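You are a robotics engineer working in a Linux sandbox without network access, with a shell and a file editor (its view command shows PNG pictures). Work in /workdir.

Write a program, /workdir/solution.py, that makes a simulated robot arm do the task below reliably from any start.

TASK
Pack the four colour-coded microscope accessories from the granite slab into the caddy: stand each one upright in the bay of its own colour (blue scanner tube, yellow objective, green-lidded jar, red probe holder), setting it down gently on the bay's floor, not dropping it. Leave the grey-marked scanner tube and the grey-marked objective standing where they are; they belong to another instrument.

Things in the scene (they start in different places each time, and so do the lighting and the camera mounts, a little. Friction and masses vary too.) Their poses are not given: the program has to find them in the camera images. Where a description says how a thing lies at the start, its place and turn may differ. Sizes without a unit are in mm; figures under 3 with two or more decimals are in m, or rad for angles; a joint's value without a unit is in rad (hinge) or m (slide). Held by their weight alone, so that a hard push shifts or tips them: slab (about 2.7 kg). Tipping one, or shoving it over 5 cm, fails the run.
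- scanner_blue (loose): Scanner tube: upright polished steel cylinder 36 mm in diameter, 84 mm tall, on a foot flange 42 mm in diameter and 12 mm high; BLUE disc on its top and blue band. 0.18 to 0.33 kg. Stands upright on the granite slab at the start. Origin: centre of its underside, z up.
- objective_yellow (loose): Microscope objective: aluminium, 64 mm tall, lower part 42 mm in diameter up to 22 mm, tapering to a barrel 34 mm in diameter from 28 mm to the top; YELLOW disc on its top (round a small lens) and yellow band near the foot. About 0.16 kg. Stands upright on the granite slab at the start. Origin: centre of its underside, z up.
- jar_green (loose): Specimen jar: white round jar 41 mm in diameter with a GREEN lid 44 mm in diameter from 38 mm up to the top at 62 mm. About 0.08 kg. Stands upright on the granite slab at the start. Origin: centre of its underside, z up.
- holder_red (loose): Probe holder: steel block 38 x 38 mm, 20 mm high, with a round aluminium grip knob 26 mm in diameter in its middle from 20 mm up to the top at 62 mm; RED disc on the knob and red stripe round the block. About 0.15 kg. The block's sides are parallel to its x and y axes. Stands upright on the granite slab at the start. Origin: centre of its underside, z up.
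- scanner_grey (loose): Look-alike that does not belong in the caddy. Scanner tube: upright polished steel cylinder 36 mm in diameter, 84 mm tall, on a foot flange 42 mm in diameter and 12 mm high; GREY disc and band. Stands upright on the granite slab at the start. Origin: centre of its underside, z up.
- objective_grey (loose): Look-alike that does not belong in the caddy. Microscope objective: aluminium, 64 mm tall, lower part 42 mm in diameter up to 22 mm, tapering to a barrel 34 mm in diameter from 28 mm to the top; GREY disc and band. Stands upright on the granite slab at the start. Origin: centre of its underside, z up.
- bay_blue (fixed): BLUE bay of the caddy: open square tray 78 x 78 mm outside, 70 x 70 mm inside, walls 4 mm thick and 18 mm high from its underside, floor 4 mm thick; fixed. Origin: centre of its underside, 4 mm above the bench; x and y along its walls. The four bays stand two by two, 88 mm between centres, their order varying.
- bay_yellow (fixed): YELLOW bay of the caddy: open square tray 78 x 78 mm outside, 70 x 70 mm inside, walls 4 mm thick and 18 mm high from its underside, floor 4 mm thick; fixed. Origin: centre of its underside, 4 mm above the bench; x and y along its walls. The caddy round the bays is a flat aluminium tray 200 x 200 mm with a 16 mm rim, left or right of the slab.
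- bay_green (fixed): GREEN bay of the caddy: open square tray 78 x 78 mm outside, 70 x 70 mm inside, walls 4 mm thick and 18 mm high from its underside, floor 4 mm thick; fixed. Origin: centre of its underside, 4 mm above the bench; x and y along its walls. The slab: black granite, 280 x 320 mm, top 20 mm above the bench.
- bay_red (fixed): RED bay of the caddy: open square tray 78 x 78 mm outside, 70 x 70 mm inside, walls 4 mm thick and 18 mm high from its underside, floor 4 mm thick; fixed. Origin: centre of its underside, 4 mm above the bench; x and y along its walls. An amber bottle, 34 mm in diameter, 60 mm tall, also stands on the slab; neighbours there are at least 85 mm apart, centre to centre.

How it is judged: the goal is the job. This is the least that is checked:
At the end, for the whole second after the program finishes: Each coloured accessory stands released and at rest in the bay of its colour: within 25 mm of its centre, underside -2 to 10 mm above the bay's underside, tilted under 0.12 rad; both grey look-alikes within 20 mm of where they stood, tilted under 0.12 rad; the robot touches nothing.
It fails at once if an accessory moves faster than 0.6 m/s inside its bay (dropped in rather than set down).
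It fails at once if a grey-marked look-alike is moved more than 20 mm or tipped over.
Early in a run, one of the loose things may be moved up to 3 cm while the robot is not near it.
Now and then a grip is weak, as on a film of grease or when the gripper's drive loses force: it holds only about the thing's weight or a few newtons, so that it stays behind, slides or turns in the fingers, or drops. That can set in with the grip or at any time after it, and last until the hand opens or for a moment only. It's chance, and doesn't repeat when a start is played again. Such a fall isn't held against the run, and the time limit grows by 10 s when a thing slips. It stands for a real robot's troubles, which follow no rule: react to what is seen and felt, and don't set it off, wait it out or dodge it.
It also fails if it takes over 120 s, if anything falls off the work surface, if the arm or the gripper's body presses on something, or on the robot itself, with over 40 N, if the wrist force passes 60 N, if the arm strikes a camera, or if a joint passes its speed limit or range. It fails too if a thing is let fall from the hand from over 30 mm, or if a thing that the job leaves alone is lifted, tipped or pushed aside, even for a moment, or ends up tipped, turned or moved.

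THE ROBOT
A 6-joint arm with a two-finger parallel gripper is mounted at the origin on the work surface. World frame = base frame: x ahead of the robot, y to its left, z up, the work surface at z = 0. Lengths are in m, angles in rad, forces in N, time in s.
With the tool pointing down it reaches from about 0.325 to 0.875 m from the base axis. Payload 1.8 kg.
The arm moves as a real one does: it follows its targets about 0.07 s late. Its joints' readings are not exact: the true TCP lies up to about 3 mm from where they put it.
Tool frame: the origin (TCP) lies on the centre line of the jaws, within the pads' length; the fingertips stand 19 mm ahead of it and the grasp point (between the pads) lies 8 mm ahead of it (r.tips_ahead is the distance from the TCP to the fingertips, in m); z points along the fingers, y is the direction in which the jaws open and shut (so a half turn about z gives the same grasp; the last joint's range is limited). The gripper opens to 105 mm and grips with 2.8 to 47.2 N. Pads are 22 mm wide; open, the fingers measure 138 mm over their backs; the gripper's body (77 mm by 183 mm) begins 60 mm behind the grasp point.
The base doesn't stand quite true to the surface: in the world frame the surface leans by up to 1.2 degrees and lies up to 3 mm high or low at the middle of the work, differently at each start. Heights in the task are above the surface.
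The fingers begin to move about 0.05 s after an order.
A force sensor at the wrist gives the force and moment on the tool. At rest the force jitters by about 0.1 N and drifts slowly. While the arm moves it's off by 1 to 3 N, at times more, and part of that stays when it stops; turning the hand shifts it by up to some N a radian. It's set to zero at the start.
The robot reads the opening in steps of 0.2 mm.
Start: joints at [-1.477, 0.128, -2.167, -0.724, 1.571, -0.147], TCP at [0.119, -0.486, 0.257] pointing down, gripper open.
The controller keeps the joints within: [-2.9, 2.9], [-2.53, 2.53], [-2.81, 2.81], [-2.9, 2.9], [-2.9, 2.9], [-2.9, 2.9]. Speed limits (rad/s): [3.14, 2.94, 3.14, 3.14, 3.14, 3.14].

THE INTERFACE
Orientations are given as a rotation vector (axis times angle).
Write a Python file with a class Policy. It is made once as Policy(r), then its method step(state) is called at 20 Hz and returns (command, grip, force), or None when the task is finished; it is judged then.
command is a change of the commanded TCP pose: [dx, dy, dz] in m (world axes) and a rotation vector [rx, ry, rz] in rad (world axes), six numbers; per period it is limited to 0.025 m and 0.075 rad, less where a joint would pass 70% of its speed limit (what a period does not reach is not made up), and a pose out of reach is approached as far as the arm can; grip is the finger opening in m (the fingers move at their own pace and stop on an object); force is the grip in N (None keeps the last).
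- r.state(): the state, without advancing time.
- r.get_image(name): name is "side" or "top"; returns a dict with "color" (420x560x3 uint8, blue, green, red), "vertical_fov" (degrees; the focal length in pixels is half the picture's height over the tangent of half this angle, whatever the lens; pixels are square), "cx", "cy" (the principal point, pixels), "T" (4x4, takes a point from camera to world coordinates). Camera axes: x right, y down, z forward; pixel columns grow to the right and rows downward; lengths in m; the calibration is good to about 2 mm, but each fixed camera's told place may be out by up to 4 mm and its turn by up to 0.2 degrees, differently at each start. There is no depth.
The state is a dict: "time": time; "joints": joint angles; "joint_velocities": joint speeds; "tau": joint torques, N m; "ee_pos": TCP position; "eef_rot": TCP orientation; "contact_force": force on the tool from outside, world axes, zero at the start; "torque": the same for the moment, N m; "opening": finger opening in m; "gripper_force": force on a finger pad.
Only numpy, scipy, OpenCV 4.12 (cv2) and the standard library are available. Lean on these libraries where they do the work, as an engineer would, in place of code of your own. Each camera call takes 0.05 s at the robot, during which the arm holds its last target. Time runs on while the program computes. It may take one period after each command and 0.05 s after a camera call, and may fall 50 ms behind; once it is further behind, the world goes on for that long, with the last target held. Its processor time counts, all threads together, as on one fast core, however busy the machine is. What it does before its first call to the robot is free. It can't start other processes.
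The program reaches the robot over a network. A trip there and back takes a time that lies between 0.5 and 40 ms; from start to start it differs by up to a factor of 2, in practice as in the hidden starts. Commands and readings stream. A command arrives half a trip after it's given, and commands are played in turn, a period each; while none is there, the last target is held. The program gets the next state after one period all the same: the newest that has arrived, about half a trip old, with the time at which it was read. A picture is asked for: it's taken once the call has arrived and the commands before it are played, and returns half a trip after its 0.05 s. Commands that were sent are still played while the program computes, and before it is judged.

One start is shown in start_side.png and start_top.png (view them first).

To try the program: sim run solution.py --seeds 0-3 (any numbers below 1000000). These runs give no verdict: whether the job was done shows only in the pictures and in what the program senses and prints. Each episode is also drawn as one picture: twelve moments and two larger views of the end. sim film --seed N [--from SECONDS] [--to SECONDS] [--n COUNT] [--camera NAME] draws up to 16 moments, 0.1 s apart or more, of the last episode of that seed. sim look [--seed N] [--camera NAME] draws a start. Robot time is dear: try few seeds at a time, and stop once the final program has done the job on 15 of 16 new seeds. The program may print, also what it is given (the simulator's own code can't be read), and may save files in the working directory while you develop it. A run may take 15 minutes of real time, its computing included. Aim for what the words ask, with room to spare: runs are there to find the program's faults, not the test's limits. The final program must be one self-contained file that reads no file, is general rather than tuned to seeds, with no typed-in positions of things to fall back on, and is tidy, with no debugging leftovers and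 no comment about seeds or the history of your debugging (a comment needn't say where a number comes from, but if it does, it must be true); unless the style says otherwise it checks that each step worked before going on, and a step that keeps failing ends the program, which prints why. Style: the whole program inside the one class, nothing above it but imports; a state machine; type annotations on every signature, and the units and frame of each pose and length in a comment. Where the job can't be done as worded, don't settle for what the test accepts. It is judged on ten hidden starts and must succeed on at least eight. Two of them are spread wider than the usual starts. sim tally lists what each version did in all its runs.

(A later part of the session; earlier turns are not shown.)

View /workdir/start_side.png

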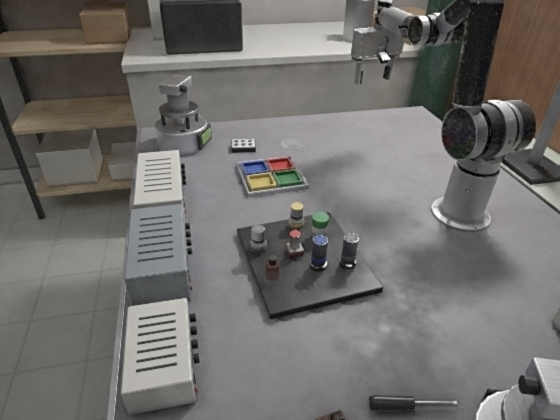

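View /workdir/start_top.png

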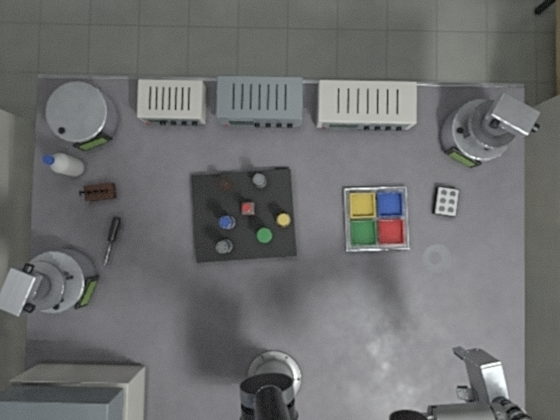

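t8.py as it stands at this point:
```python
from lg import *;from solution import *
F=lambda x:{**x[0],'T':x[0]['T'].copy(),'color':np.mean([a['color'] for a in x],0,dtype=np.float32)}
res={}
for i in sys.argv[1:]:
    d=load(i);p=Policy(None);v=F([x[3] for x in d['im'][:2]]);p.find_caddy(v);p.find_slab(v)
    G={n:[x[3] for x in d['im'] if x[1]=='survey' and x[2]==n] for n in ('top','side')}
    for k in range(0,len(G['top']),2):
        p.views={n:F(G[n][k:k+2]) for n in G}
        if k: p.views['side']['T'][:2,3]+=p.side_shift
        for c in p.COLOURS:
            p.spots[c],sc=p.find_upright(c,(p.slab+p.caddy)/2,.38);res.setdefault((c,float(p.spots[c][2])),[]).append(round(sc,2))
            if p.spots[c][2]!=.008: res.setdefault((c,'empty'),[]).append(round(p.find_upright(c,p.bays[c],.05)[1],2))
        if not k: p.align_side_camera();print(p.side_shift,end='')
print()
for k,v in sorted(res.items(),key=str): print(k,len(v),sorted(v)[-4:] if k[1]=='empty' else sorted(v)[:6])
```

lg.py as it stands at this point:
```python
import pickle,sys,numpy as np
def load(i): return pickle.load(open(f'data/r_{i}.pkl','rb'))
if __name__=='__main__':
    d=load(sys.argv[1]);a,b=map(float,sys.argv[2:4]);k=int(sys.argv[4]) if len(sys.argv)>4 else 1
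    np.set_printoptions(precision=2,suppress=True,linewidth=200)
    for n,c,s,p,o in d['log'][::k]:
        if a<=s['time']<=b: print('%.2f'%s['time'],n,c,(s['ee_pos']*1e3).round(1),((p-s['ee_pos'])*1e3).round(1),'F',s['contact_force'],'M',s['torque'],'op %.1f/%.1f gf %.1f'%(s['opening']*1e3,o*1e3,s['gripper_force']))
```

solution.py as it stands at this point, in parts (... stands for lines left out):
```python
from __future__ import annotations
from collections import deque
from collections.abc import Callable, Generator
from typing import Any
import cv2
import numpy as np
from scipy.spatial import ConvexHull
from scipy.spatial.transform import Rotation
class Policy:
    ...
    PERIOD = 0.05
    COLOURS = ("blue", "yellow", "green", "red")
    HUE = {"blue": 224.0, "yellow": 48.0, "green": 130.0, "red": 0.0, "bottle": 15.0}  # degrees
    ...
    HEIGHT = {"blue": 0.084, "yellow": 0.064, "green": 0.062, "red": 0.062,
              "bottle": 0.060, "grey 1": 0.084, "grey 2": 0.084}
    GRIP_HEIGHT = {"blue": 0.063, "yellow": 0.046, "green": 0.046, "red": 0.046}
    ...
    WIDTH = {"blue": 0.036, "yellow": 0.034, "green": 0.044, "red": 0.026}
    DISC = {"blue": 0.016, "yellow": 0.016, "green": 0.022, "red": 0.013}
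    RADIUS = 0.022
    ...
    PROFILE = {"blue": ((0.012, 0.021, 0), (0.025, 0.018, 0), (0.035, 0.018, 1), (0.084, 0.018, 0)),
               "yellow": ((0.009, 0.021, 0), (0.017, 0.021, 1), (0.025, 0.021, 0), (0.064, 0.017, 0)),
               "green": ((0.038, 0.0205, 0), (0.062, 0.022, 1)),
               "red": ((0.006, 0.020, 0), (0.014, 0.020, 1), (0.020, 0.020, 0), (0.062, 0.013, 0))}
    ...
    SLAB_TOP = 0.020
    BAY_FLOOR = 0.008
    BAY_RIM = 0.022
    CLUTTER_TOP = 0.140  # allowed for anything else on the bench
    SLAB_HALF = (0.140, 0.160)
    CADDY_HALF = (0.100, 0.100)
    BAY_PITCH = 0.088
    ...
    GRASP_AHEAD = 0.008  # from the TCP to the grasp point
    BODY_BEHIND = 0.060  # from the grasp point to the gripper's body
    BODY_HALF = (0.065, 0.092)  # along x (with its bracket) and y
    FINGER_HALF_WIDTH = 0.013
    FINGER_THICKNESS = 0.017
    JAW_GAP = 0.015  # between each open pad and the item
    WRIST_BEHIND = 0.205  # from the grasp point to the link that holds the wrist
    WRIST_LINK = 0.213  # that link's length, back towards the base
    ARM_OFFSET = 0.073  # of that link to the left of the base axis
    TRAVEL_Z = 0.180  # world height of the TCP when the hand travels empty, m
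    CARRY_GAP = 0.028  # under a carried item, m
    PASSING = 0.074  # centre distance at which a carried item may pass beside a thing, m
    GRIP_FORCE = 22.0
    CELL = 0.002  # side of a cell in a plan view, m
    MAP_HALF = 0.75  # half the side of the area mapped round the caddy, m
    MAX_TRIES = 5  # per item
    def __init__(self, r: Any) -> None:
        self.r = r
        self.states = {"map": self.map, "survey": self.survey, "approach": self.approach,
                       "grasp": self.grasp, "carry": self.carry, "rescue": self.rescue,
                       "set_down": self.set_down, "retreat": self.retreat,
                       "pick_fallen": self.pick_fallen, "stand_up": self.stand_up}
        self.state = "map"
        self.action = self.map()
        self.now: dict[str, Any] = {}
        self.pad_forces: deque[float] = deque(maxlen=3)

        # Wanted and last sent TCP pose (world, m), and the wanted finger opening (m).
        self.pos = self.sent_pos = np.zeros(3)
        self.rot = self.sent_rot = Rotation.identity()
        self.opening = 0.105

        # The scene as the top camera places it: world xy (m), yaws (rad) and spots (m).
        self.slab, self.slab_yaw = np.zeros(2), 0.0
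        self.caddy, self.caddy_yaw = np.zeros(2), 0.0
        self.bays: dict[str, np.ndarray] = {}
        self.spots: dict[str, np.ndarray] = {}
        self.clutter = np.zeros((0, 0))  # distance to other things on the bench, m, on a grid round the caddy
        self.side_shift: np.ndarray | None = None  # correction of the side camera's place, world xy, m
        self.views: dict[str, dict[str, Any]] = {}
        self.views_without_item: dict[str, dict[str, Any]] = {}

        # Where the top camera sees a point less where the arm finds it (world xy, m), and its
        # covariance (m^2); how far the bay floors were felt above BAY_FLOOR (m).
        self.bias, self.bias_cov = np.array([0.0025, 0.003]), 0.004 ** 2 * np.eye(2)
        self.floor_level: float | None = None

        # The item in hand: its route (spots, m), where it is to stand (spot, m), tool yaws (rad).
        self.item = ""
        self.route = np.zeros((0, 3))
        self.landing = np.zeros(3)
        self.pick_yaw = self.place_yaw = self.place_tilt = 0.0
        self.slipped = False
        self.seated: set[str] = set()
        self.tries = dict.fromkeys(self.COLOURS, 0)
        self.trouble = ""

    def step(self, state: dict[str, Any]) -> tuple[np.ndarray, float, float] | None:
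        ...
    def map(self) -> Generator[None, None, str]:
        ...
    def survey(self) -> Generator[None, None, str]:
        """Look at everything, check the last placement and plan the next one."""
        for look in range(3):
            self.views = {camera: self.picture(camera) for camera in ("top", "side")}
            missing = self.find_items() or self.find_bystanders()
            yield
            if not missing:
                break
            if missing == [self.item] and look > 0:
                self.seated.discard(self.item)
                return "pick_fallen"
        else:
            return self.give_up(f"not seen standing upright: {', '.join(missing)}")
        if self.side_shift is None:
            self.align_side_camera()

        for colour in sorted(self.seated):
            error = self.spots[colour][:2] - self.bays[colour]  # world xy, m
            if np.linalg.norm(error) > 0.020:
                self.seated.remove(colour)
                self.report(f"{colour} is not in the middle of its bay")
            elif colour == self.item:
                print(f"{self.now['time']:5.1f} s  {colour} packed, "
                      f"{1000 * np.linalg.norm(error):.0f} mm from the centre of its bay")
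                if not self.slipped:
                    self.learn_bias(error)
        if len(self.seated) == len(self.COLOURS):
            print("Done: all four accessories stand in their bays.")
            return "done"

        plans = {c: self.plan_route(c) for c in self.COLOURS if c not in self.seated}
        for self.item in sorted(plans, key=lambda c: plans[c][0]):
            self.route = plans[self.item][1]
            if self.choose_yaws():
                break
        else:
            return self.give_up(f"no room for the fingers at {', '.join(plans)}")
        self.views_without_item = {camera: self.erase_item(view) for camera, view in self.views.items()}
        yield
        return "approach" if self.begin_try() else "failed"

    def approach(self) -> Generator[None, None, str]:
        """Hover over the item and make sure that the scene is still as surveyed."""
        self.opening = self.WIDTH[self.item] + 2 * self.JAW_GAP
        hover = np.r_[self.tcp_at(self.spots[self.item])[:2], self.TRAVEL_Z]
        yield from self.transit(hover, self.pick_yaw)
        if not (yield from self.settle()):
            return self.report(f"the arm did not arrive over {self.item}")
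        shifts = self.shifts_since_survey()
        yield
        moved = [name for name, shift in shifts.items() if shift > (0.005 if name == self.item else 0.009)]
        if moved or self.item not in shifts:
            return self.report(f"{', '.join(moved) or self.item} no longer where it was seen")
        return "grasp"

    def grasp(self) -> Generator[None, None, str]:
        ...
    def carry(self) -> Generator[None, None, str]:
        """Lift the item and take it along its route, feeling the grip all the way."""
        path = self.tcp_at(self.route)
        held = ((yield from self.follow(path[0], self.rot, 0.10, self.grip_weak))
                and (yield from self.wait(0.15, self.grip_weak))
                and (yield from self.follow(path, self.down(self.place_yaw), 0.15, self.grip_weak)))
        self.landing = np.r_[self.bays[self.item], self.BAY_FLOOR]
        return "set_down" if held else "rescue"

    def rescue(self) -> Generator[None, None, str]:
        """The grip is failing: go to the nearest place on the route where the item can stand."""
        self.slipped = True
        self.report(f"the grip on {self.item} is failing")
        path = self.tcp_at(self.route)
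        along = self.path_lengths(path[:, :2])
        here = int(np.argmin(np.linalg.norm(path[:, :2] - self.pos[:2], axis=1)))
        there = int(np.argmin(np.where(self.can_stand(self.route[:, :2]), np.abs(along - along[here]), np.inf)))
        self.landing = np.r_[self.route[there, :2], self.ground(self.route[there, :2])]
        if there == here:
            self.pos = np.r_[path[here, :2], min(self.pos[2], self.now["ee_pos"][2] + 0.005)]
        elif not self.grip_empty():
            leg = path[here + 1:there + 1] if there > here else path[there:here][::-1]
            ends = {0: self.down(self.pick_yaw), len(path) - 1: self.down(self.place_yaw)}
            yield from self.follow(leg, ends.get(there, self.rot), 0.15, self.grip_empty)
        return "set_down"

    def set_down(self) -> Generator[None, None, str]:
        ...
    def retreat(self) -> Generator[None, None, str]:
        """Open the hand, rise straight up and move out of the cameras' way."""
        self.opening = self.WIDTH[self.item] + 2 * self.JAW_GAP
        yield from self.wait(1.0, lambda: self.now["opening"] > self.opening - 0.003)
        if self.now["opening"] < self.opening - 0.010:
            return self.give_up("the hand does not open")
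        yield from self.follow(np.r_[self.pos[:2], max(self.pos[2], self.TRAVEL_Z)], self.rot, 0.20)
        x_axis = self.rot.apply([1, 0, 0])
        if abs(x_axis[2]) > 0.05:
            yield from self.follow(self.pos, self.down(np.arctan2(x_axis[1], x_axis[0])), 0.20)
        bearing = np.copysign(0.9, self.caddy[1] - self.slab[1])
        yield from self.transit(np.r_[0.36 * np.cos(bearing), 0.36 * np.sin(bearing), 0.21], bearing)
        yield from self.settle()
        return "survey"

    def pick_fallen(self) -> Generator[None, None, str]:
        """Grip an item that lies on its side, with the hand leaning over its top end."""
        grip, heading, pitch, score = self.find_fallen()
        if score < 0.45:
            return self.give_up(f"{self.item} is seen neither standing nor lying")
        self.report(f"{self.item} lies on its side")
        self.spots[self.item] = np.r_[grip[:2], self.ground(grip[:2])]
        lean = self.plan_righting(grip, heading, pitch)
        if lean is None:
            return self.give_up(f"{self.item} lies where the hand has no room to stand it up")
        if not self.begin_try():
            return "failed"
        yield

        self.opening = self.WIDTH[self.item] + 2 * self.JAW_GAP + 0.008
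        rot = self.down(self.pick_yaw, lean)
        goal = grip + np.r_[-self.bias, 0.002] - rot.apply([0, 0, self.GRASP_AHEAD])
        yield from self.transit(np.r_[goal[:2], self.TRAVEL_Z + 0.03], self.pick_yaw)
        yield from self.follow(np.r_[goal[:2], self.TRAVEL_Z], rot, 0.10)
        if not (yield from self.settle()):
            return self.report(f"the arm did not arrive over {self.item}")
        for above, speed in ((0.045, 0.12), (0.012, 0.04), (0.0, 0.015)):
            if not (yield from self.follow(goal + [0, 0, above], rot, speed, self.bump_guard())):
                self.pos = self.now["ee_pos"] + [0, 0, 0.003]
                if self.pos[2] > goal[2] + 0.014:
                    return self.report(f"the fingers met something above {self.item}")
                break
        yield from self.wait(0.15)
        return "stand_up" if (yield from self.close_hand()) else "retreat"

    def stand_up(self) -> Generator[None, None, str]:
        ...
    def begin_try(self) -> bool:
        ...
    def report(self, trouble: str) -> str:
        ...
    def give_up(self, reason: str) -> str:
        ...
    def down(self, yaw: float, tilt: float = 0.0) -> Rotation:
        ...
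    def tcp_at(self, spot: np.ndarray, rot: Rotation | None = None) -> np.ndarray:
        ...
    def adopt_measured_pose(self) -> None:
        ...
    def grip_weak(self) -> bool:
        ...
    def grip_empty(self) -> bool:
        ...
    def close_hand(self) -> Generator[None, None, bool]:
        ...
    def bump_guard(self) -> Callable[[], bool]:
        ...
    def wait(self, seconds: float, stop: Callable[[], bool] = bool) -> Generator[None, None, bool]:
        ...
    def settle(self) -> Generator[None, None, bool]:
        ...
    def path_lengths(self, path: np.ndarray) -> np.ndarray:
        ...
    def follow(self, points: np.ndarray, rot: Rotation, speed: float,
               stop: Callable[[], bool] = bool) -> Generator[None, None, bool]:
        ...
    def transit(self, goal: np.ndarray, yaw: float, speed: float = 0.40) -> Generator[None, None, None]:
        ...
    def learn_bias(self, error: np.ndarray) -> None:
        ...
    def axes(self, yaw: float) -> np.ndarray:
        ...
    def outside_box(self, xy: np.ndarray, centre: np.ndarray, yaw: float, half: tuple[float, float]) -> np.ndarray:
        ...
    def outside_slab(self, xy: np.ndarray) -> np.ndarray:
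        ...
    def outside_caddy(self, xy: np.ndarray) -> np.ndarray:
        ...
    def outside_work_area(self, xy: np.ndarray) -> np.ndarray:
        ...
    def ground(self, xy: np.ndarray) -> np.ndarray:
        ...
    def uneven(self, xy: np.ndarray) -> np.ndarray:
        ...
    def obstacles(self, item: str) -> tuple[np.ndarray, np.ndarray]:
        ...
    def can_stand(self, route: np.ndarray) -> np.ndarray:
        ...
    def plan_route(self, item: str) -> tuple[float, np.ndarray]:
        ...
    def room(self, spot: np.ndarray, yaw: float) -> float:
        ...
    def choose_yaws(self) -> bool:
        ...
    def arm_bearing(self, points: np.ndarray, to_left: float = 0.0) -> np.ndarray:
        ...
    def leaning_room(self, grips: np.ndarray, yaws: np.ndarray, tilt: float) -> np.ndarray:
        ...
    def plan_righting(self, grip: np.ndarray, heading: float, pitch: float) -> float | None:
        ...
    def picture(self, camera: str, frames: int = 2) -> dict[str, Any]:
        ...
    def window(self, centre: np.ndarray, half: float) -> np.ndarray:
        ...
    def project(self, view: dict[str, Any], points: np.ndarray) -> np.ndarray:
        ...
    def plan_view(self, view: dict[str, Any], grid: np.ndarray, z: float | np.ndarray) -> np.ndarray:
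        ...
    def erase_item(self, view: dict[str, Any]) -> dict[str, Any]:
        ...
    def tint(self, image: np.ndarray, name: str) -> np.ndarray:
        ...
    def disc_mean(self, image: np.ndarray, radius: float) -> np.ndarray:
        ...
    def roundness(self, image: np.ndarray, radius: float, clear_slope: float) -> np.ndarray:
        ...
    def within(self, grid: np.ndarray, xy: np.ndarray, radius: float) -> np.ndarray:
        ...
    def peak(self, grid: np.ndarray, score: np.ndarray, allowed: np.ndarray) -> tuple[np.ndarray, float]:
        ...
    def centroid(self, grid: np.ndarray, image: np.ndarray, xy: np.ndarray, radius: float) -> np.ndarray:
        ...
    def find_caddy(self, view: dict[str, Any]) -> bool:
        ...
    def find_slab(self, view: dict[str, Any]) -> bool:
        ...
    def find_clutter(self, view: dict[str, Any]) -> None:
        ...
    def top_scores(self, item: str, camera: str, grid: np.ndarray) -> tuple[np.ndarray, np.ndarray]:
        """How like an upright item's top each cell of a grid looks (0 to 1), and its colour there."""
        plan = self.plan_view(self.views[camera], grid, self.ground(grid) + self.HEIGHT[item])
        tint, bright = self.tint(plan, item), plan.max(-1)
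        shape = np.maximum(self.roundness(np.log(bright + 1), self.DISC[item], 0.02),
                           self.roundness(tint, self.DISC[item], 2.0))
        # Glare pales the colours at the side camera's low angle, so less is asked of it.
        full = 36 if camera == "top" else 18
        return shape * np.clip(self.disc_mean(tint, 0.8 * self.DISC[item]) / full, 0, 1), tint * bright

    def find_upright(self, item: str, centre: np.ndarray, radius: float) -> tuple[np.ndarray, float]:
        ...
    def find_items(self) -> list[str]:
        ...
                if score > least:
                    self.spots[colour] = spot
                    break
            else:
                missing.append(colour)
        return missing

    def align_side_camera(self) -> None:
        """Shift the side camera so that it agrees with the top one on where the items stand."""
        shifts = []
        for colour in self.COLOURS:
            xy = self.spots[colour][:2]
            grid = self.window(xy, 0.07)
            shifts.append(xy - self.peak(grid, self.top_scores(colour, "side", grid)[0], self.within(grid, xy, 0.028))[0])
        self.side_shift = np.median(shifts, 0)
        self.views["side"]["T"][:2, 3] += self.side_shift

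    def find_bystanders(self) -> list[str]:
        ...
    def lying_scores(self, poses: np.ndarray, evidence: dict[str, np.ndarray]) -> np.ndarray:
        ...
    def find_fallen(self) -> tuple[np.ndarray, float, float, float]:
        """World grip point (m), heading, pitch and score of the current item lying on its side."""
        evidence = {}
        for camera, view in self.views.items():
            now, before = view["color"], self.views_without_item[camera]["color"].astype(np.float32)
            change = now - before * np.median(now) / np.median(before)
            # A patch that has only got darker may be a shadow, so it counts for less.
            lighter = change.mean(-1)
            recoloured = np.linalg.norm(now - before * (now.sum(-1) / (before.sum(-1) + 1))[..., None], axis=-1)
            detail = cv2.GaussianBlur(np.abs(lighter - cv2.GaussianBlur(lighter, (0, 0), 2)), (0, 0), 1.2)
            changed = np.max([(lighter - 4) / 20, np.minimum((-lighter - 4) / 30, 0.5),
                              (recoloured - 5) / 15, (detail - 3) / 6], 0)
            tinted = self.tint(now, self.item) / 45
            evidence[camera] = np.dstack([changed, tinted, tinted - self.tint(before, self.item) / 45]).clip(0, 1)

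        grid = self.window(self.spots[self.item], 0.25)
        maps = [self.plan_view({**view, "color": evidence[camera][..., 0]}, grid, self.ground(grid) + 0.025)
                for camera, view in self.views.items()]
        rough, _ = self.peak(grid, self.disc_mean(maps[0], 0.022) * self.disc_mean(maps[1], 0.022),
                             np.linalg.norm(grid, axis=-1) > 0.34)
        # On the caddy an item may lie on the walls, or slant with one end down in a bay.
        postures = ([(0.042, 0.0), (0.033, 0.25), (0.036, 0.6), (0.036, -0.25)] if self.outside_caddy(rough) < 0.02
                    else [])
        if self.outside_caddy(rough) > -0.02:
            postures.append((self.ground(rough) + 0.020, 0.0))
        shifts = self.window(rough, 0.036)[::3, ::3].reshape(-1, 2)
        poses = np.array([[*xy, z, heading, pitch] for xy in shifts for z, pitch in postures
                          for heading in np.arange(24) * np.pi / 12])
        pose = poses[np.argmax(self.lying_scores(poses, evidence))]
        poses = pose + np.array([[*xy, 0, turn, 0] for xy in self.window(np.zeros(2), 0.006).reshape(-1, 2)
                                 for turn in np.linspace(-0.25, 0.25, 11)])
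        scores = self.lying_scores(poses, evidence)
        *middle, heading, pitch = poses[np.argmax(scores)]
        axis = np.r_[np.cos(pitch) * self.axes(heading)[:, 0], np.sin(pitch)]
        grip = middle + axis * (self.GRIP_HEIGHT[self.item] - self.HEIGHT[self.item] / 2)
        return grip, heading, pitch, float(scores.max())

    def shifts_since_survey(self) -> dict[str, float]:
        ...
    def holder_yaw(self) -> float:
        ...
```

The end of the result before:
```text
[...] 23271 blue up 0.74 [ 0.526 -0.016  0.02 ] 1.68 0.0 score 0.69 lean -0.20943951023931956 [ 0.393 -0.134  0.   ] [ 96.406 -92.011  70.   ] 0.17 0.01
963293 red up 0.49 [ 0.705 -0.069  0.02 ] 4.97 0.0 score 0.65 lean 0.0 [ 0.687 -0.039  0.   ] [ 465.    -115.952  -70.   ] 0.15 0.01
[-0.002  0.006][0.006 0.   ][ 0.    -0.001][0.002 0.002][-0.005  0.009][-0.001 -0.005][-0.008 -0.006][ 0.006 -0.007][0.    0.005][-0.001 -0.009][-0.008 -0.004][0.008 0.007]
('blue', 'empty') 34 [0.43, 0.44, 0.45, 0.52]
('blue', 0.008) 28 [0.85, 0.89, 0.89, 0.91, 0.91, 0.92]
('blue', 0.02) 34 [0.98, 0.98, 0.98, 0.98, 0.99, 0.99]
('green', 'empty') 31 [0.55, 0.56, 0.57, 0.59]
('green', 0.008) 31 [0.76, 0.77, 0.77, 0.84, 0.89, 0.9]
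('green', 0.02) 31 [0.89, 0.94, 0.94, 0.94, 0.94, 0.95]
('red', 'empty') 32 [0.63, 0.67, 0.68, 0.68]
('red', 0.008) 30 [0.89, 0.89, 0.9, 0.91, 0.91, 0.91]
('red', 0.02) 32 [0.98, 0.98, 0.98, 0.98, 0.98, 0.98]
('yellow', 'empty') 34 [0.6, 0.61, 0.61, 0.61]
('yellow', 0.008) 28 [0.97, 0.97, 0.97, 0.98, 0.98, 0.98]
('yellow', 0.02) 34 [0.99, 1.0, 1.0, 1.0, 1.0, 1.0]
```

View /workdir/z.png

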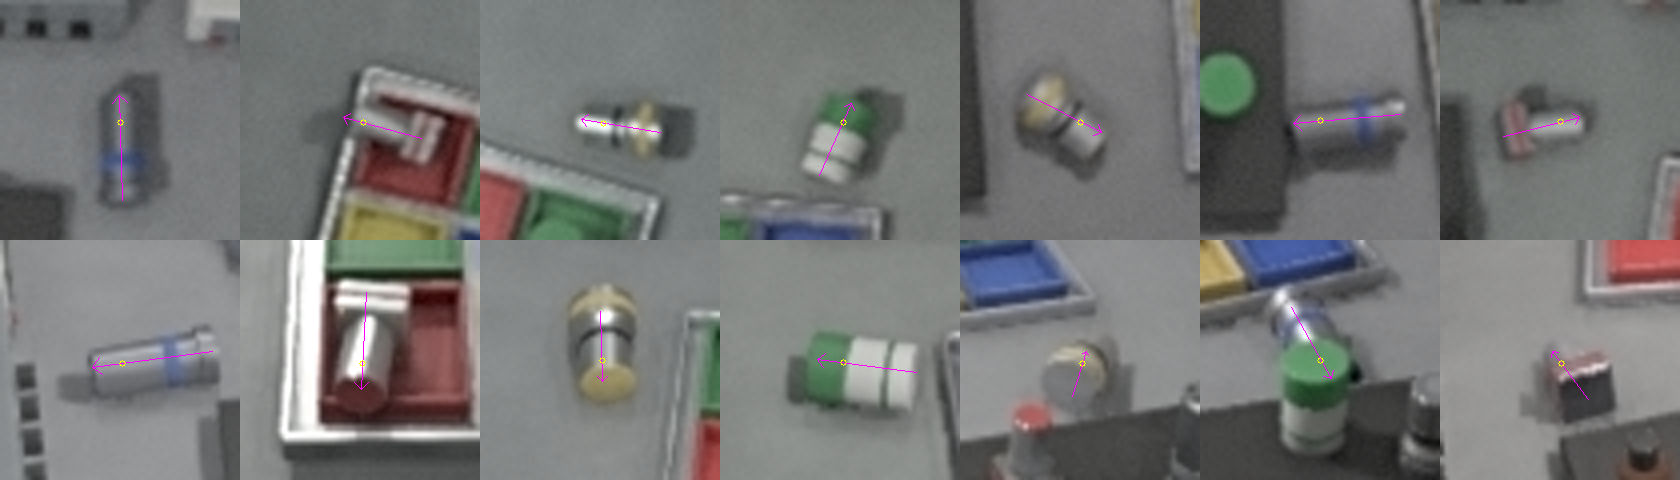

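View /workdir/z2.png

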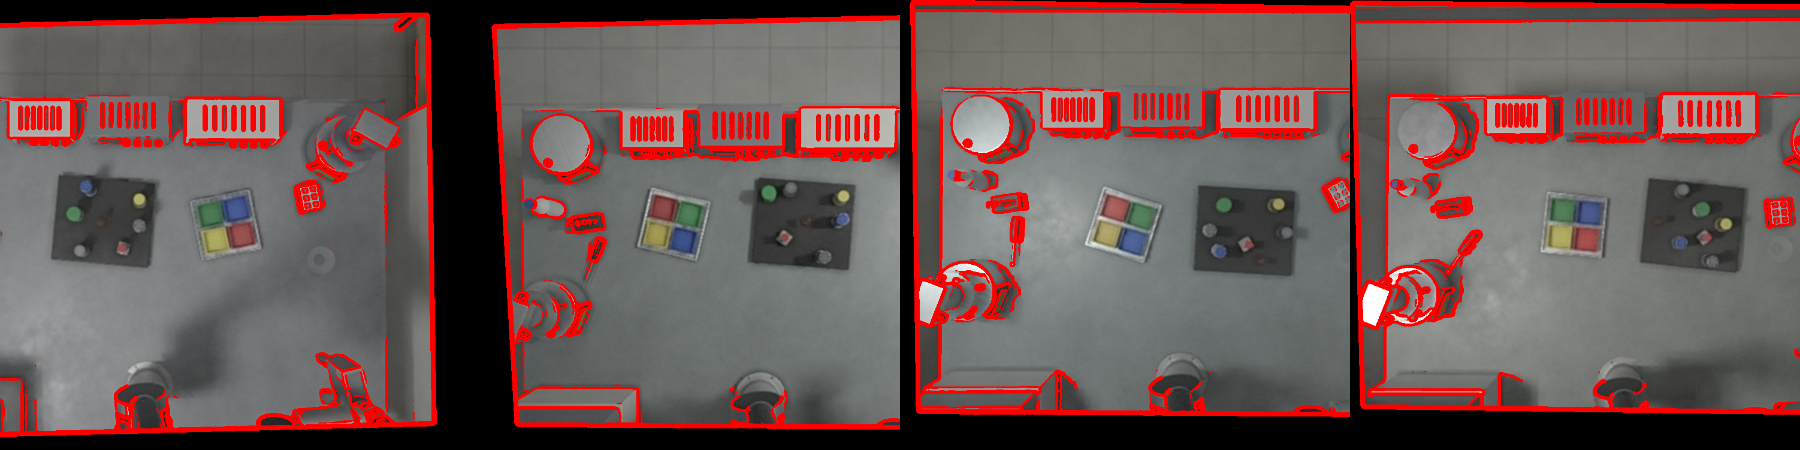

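```bash
cd /workdir; python3 - <<'E'
s=open('solution.py').read()
def rep(a,b,n=1):
    global s
    assert s.count(a)>=1,a
    s=s.replace(a,b)
rep("""full = 36 if camera == "top" else 18""","""full = self.top_tint[item] * (0.7 if camera == "top" else 0.3)""")
rep("""        self.side_shift: np""","""        self.top_tint = dict.fromkeys(self.COLOURS, 35.0)  # of each item's top seen from above, grey levels
        self.side_shift: np""")
rep('''    def align_side_camera(self) -> None:
        """Shift the side camera so that it agrees with the top one on where the items stand."""''','''    def calibrate_on_items(self) -> None:
        """Note how the items' tops look in this light, and shift the side camera to agree on their places."""''')
rep("self.align_side_camera()","self.calibrate_on_items()")
rep("""            shifts.append(xy - self.peak(grid, self.top_scores(colour, "side", grid)[0], self.within(grid, xy, 0.028))[0])
""","""            plan = self.plan_view(self.views["top"], grid, self.SLAB_TOP + self.HEIGHT[colour])
            on_top = self.within(grid, xy, 0.8 * self.DISC[colour])
            self.top_tint[colour] = min(float(self.tint(plan, colour)[on_top].mean()), 60.0)
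            from_side, _ = self.peak(grid, self.top_scores(colour, "side", grid)[0], self.within(grid, xy, 0.028))
            shifts.append(xy - from_side)
""")
rep("2 * self.JAW_GAP + 0.008","2 * self.JAW_GAP")
open('solution.py','w').write(s)
E
sed -i 's/align_side_camera/calibrate_on_items/' t7.py t8.py
sed -i "s/        if not k: p.calib.*/        p.find_bystanders();cur={n:v.copy() for n,v in p.spots.items()}\n        if k: [print(i,k\/\/2,n,'moved',round(m*1e3)) for n in cur if cur[n][2]==.02 and (m:=min(np.linalg.norm(cur[n]-o) for o in old.values()))>.005]\n        old=cur\n        if not k: p.calibrate_on_items()/" t8.py
python3 t8.py 217556 307889 516753 499509 710208 846377 605884 47491 776429 134784 212767 345346;python3 t7.py 5197830960 5197794969 5197795008 635746 656060:13.5 23271:26.9 963293:12.95 | cut -c1-70
for p in "40 green" "41 yellow" "42 blue" "44 green" "45 blue" "46 yellow"; do set -- $p; (cat solution.py wrap.txt; echo "FORCE='$2'"; cat fault.txt) > devf.py; sim run devf.py --seeds $1 | grep -v '^1 run'; done
```

```text

('blue', 'empty') 34 [0.44, 0.45, 0.48, 0.52]
('blue', 0.008) 28 [0.85, 0.89, 0.89, 0.91, 0.91, 0.92]
('blue', 0.02) 34 [0.98, 0.98, 0.98, 0.98, 0.99, 0.99]
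('green', 'empty') 31 [0.55, 0.56, 0.57, 0.59]
('green', 0.008) 31 [0.76, 0.77, 0.77, 0.84, 0.89, 0.9]
('green', 0.02) 31 [0.94, 0.94, 0.94, 0.94, 0.95, 0.95]
('red', 'empty') 32 [0.63, 0.67, 0.68, 0.68]
('red', 0.008) 30 [0.89, 0.89, 0.9, 0.91, 0.91, 0.91]
('red', 0.02) 32 [0.98, 0.98, 0.98, 0.98, 0.98, 0.98]
('yellow', 'empty') 34 [0.6, 0.61, 0.61, 0.61]
('yellow', 0.008) 28 [0.97, 0.97, 0.97, 0.98, 0.98, 0.98]
('yellow', 0.02) 34 [0.99, 1.0, 1.0, 1.0, 1.0, 1.0]
5197830960 blue up 0.45 [ 0.734 -0.069  0.02 ] 0.05 0.0 score 0.77 lea
5197794969 red up 0.75 [0.649 0.354 0.042] 1.31 0.0 score 0.59 lean -0
5197795008 yellow up 0.51 [0.637 0.109 0.02 ] 1.41 0.0 score 0.80 lean
635746 green up 0.54 [0.676 0.081 0.02 ] 5.86 0.0 score 0.82 lean -0.4
656060 yellow up 0.86 [ 0.37  -0.116  0.02 ] 4.24 0.0 score 0.58 lean 
23271 blue up 0.84 [ 0.526 -0.016  0.02 ] 1.68 0.0 score 0.69 lean -0.
963293 red up 0.46 [ 0.705 -0.069  0.02 ] 4.97 0.0 score 0.65 lean 0.0
seed 40: ran (16.52 s, 0.78 s of it while the program computed)
  peaks (forces smoothed over 0.04 s; joint_speed as a share of its limit): {'wrist_N': 2.32, 'joint_speed': 0.27}
  printed:
    log 832342
       INJECT drop green 11.1 [0.649 0.1   0.103] ground 0.0 uneven False
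     11.2 s  the grip on green is failing
     11.6 s  green slid out of the fingers
     15.1 s  green lies on its side
    Stopped: green lies where the hand has no room to stand it up.
seed 40 drawn, picture: /workdir/pics/film_33_40.png
seed 41: ran (15.47 s, 0.69 s of it while the program computed)
  peaks (forces smoothed over 0.04 s; joint_speed as a share of its limit): {'wrist_N': 3.5, 'joint_speed': 0.32}
  printed:
    log 694134
       INJECT drop yellow 10.6 [ 0.415 -0.115  0.102] ground 0.0 uneven False
     10.7 s  the grip on yellow is failing
     14.0 s  yellow lies on its side
    Stopped: yellow lies where the hand has no room to stand it up.
seed 41 drawn, picture: /workdir/pics/film_34_41.png
seed 42: ran (38.73 s, 0.69 s of it while the program computed)
  peaks (forces smoothed over 0.04 s; joint_speed as a share of its limit): {'wrist_N': 5.2, 'joint_speed': 0.65}
  printed:
    log 728945
       INJECT drop blue 11.1 [ 0.59  -0.077  0.12 ] ground 0.0 uneven True
     11.1 s  the grip on blue is failing
     11.4 s  blue slid out of the fingers
     14.9 s  blue lies on its side
       plan [ 0.54  -0.012  0.   ] [ 0.393 -0.134  0.   ] [108. -92.  70.]
       UPRIGHT again 37.4083 [ 0.396 -0.103  0.   ] [ 0.393 -0.134  0.   ]
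seed 42 drawn, picture: /workdir/pics/film_35_42.png
seed 44: ran (37.91 s, 0.88 s of it while the program computed)
  peaks (forces smoothed over 0.04 s; joint_speed as a share of its limit): {'wrist_N': 8.88, 'joint_speed': 0.62}
  printed:
    log 455600
       INJECT drop green 9.2 [ 0.514 -0.086  0.103] ground 0.008 uneven True
      9.2 s  the grip on green is failing
      9.6 s  green slid out of the fingers
     13.1 s  green lies on its side
       plan [ 0.559 -0.146  0.008] [ 0.546 -0.019  0.   ] [ 441. -115.  -45.]
       UPRIGHT again 36.5917 [ 0.574 -0.007  0.   ] [ 0.546 -0.019  0.   ]
seed 44 drawn, picture: /workdir/pics/film_36_44.png
seed 45: ran (16.67 s, 0.88 s of it while the program computed)
  peaks (forces smoothed over 0.04 s; joint_speed as a share of its limit): {'wrist_N': 3.78, 'joint_speed': 0.35}
  printed:
    log 56028
       INJECT drop blue 11.1 [0.348 0.116 0.118] ground 0.0 uneven True
     11.1 s  the grip on blue is failing
     11.5 s  blue slid out of the fingers
     15.2 s  blue lies on its side
    Stopped: blue lies where the hand has no room to stand it up.
seed 45 drawn, picture: /workdir/pics/film_37_45.png
seed 46: ran (15.78 s, 0.57 s of it while the program computed)
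  peaks (forces smoothed over 0.04 s; joint_speed as a share of its limit): {'wrist_N': 3.92, 'joint_speed': 0.29}
  printed:
    log 674614
       INJECT drop yellow 10.3 [0.593 0.048 0.151] ground 0.0 uneven True
     10.4 s  the grip on yellow is failing
     10.8 s  yellow slid out of the fingers
     14.4 s  yellow lies on its side
    Stopped: yellow lies where the hand has no room to stand it up.
seed 46 drawn, picture: /workdir/pics/film_38_46.png
```

```bash
cd /workdir; python3 t7.py 832342 694134 56028 674614 656060:13.0 23271:26.0; python3 lg.py 656060 12 14 4 | cut -c1-40;  sim film --seed 40 --from 11.1 --to 11.8 --n 8 --camera side
```

View /workdir/z.png

```text
832342 green up 0.58 [0.782 0.196 0.02 ] 1.37 0.0 score 0.75 lean None [0. 0. 0.] [0. 0. 0.] 0.20 0.01
694134 yellow up 0.57 [ 0.5   -0.164  0.02 ] 0.0 0.0 score 0.77 lean None [0. 0. 0.] [0. 0. 0.] 0.19 0.01
56028 blue up 0.35 [0.31  0.009 0.02 ] 4.25 0.0 score 0.68 lean None [0. 0. 0.] [0. 0. 0.] 0.22 0.01
674614 yellow up 0.52 [0.602 0.055 0.02 ] 1.52 0.0 score 0.64 lean None [0. 0. 0.] [0. 0. 0.] 0.17 0.01
656060 yellow up 0.86 [ 0.37  -0.116  0.02 ] 4.24 0.0 score 0.58 lean -0.7853981633974483 [ 0.377 -0.144  0.   ] [ 242.865 -100.638   45.   ] 0.17 0.03
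23271 blue up 0.84 [ 0.526 -0.016  0.02 ] 1.68 0.0 score 0.69 lean -0.20943951023931956 [ 0.393 -0.134  0.   ] [ 96.406 -92.011  70.   ] 0.22 0.02
12.54 approach yellow [ 224.  -282.5  21
12.74 approach yellow [ 239.7 -271.3  20
12.94 approach yellow [ 291.1 -224.9  19
13.14 approach yellow [ 337.8 -169.4  18
13.34 approach yellow [ 370.9 -110.2  18
13.54 approach yellow [380.8 -89.9 178.7
13.89 grasp yellow [384.8 -90.6 180.7] [
picture: /workdir/pics/part_0_40.png
```

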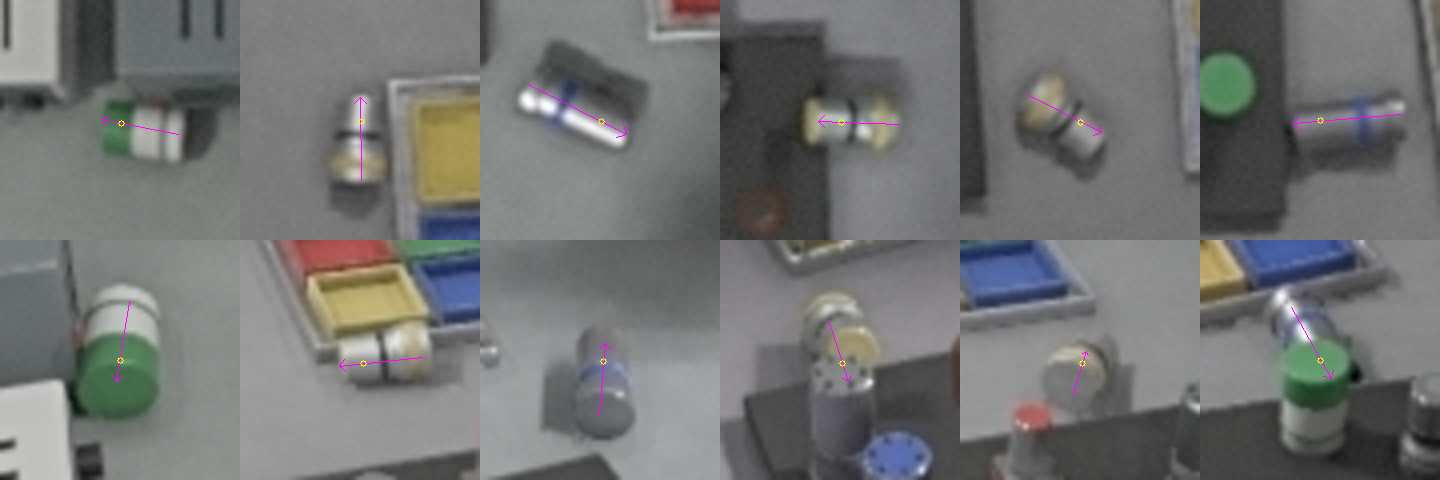

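```bash
cd /workdir; sim film --seed 41 --from 10.6 --to 11.7 --n 12 --camera side; python3 lg.py 694134 10.55 11.4 | cut -c1-150
```

View /workdir/pics/part_0_40.png

```text
picture: /workdir/pics/part_1_41.png
10.56 carry yellow [ 412.7 -107.5  101.7] [  6.5 -20.6   0.3] F [ 0.28 -1.36 -2.14] M [-0.02 -0.01  0.01] op 33.0/20.0 gf 21.9
10.61 carry yellow [ 414.8 -115.1  102.1] [  6.7 -20.   -0.1] F [ 0.17 -1.56 -1.8 ] M [-0.01 -0.01  0.  ] op 33.0/20.0 gf 21.9
10.66 set_down yellow [ 417.1 -122.6  102.7] [  6.  -17.3  -6.7] F [ 0.06 -0.51 -2.18] M [-0.01 -0.    0.01] op 33.2/20.0 gf 2.8
10.71 set_down yellow [ 419.7 -130.   103.5] [  3.4  -9.9 -10. ] F [-0.34  0.14  0.43] M [-0.02 -0.    0.  ] op 34.2/20.0 gf 0.0
10.76 set_down yellow [ 423.1 -137.3  104.8] [ 0.  -2.6 -0.3] F [ 1.16 -0.98  2.93] M [-0.09 -0.08 -0.  ] op 35.4/20.0 gf 0.0
10.81 set_down yellow [ 424.5 -141.7  102.2] [-1.3  1.8  2.3] F [ 1.75 -1.63  1.38] M [-0.13 -0.07 -0.  ] op 35.9/20.0 gf 0.0
10.86 set_down yellow [ 423.1 -142.1   98.6] [0.  2.2 5.9] F [ 0.41 -2.26 -1.47] M [-0.08 -0.04 -0.  ] op 35.9/20.0 gf 0.0
10.91 set_down yellow [ 421.4 -141.2   98.9] [1.7 1.3 5.5] F [-0.68 -0.63 -1.23] M [0.01 0.04 0.01] op 36.1/20.0 gf 0.0
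10.96 set_down yellow [ 422.2 -141.7  102.9] [0.9 1.8 1.6] F [-0.64 -0.96  0.62] M [-0.01 -0.03  0.  ] op 34.7/20.0 gf 0.0
11.01 retreat yellow [ 423.3 -142.1  105.8] [-0.1  2.2 -1.4] F [ 0.08 -0.9   1.16] M [-0.   -0.02  0.01] op 28.2/64.0 gf 0.0
11.06 retreat yellow [ 423.6 -142.2  106.7] [-0.5  2.3 -2.2] F [ 0.28 -0.59  0.42] M [-0.02 -0.    0.  ] op 22.9/64.0 gf 0.0
11.11 retreat yellow [ 423.3 -142.1  106.3] [-0.1  2.2 -1.9] F [ 0.13 -0.64 -0.17] M [-0.01  0.   -0.01] op 23.2/64.0 gf 0.0
11.16 retreat yellow [ 423.1 -142.   106.2] [-0.   2.1 -1.7] F [ 0.   -0.34  0.12] M [-0.01 -0.02  0.  ] op 29.4/64.0 gf 0.0
11.21 retreat yellow [ 423.1 -142.   106.1] [ 0.   2.1 -1.7] F [ 0.4  -0.36  0.02] M [-0.01 -0.   -0.  ] op 37.8/64.0 gf 0.0
11.26 retreat yellow [ 423.1 -142.   106.1] [ 0.   2.1 -1.6] F [-0.35 -0.42  0.06] M [-0.01 -0.   -0.01] op 47.1/64.0 gf 0.0
11.31 retreat yellow [ 423.1 -141.9  106.1] [ 0.1  2.1 -1.6] F [-0.07 -0.31  0.04] M [-0.02  0.01  0.  ] op 56.4/64.0 gf 0.0
11.36 retreat yellow [ 423.  -141.9  106.1] [ 0.1  2.  -1.2] F [ 0.13 -0.38 -0.04] M [-0.02 -0.01 -0.  ] op 61.4/64.0 gf 0.0
```

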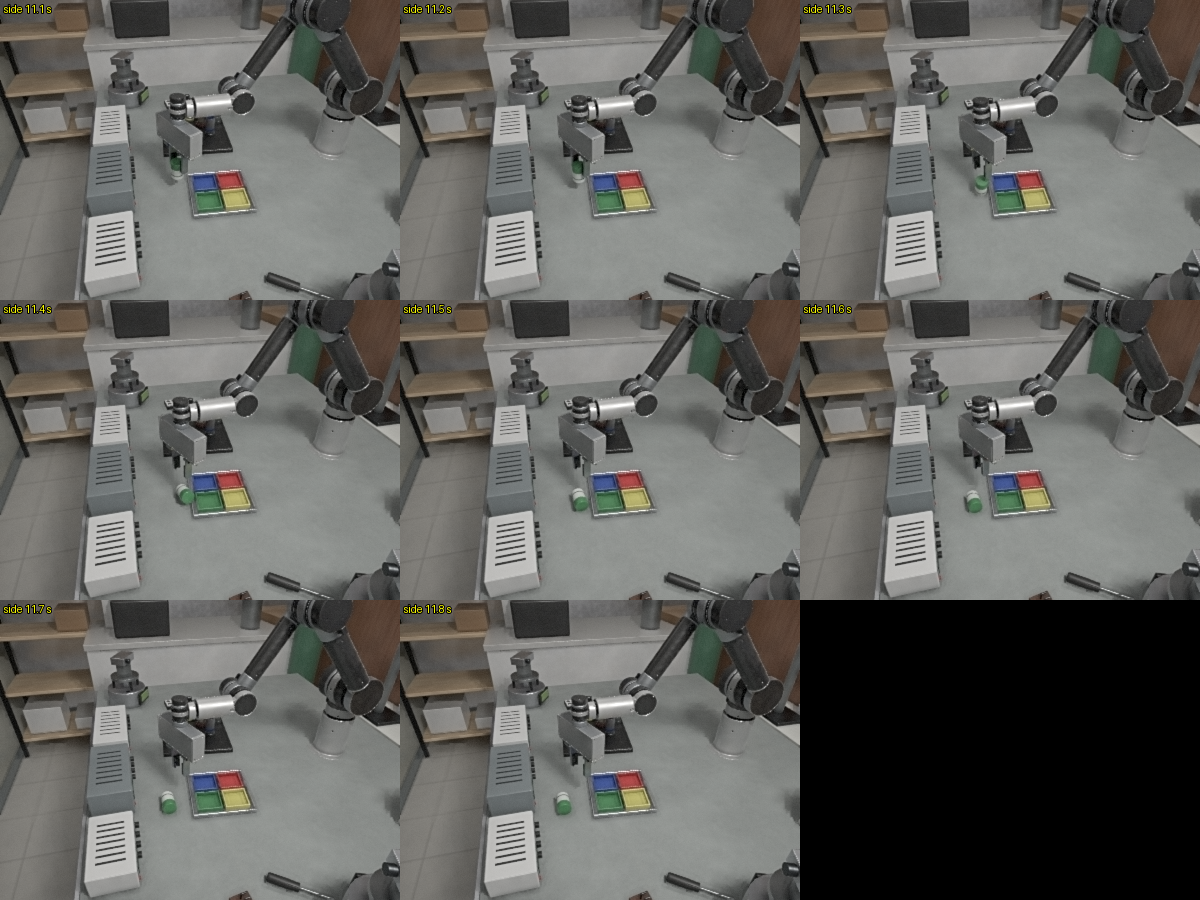

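```bash
cd /workdir; python3 - <<'E'
s=open('solution.py').read()
def rep(a,b,n=1):
    global s
    assert s.count(a)>=1,a
    s=s.replace(a,b)
rep("self.down(self.place_yaw), 0.15, self.grip_weak)","self.down(self.place_yaw), self.CARRY_SPEED, self.grip_weak)")
rep("ends.get(there, self.rot), 0.15,","ends.get(there, self.rot), self.CARRY_SPEED,")
rep("""    PASSING =""","""    CARRY_SPEED = 0.08  # m/s; slow, so that an item that falls tends to stay upright
    PASSING =""")
a=s.index("        # On the caddy an item may lie");b=s.index("        shifts = self.window(rough")
s=s[:a]+'''        # World height of the middle (m) and pitch: flat, or on an edge or a wall, or slanting down from one.
        postures = [(self.ground(rough) + 0.020, 0.0)] if self.outside_caddy(rough) > -0.02 else []
        if self.uneven(rough):
            postures += [(0.042, 0.0), (0.031, 0.3), (0.036, 0.6), (0.034, -0.3)]
'''+s[b:]
open('solution.py','w').write(s)
E
python3 t7.py 674614 694134 5197795008 23271:26.0 | cut -c1-120
for p in "40 green" "41 yellow" "45 blue" "47 red"; do set -- $p; (cat solution.py wrap.txt; echo "FORCE='$2'"; cat fault.txt) > devf.py; sim run devf.py --seeds $1 | grep -v '^1 run'; done
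```

```text
674614 yellow up 0.52 [0.598 0.045 0.042] 4.6 0.0 score 0.71 lean 0.7853981633974483 [0.588 0.022 0.   ] [ 443.594 -109.
694134 yellow up 0.57 [ 0.5   -0.164  0.02 ] 0.0 0.0 score 0.77 lean None [0. 0. 0.] [0. 0. 0.] 0.52 0.01
5197795008 yellow up 0.51 [0.637 0.109 0.02 ] 1.41 0.0 score 0.80 lean None [0. 0. 0.] [0. 0. 0.] 0.16 0.01
23271 blue up 0.84 [ 0.526 -0.016  0.02 ] 1.68 0.0 score 0.69 lean -0.20943951023931956 [ 0.393 -0.134  0.   ] [ 96.406 
seed 40: ran (40.34 s, 0.63 s of it while the program computed)
  peaks (forces smoothed over 0.04 s; joint_speed as a share of its limit): {'wrist_N': 7.86, 'joint_speed': 0.61}
  printed:
    log 191066
       INJECT drop green 13.6 [0.643 0.116 0.101] ground 0.0 uneven True
     13.7 s  the grip on green is failing
     14.1 s  green slid out of the fingers
     17.7 s  green lies on its side
       plan [0.7   0.149 0.   ] [0.368 0.175 0.   ] [345. -48.  65.]
       UPRIGHT again 39.025 [0.364 0.168 0.   ] [0.368 0.175 0.   ]
seed 40 drawn, picture: /workdir/pics/film_39_40.png
seed 41: ran (14.42 s, 0.75 s of it while the program computed)
  peaks (forces smoothed over 0.04 s; joint_speed as a share of its limit): {'wrist_N': 2.38, 'joint_speed': 0.33}
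  printed:
    log 98344
       INJECT drop yellow 8.9 [0.428 0.128 0.146] ground 0.02 uneven False
      9.0 s  the grip on yellow is failing
      9.4 s  yellow slid out of the fingers
     13.0 s  yellow lies on its side
    Stopped: yellow lies where the hand has no room to stand it up.
seed 41 drawn, picture: /workdir/pics/film_40_41.png
seed 45: ran (59.68 s, 0.41 s of it while the program computed)
  peaks (forces smoothed over 0.04 s; joint_speed as a share of its limit): {'wrist_N': 38.78, 'joint_speed': 0.37}
  printed:
    log 118399
       INJECT drop blue 13.5 [0.376 0.072 0.121] ground 0.0 uneven True
     13.6 s  the grip on blue is failing
     14.2 s  blue slid out of the fingers
       INJECT drop blue 24.1 [0.4   0.053 0.12 ] ground 0.0 uneven False
     24.2 s  the grip on blue is failing
     24.5 s  blue slid out of the fingers
       INJECT drop blue 34.3 [0.448 0.024 0.12 ] ground 0.0 uneven False
     34.3 s  the grip on blue is failing
     34.7 s  blue slid out of the fingers
       INJECT drop blue 43.8 [0.462 0.012 0.121] ground 0.0 uneven False
     43.9 s  the grip on blue is failing
     44.2 s  blue slid out of the fingers
       INJECT drop blue 53.8 [ 0.49  -0.035  0.12 ] ground 0.008 uneven True
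     53.8 s  the grip on blue is failing
     55.6 s  blue landed 27 mm early and will be set down again
    Stopped: blue failed 5 times; last: blue landed 27 mm early and will be set down again.
seed 45 drawn, picture: /workdir/pics/film_41_45.png
seed 47: ran (47.05 s, 0.74 s of it while the program computed)
  peaks (forces smoothed over 0.04 s; joint_speed as a share of its limit): {'wrist_N': 7.11, 'joint_speed': 0.34}
  printed:
    log 692982
       INJECT drop red 9.7 [0.499 0.006 0.104] ground 0.0 uneven False
      9.7 s  the grip on red is failing
     10.1 s  red slid out of the fingers
       INJECT drop red 21.2 [ 0.533 -0.126  0.103] ground 0.0 uneven True
     21.3 s  the grip on red is failing
     21.6 s  red slid out of the fingers
     24.9 s  red lies on its side
       plan [ 0.529 -0.041  0.   ] [ 0.534 -0.043  0.   ] [81. 61. 45.]
       UPRIGHT again 45.7333 [ 0.54  -0.037  0.   ] [ 0.534 -0.043  0.   ]
seed 47 drawn, picture: /workdir/pics/film_42_47.png
```

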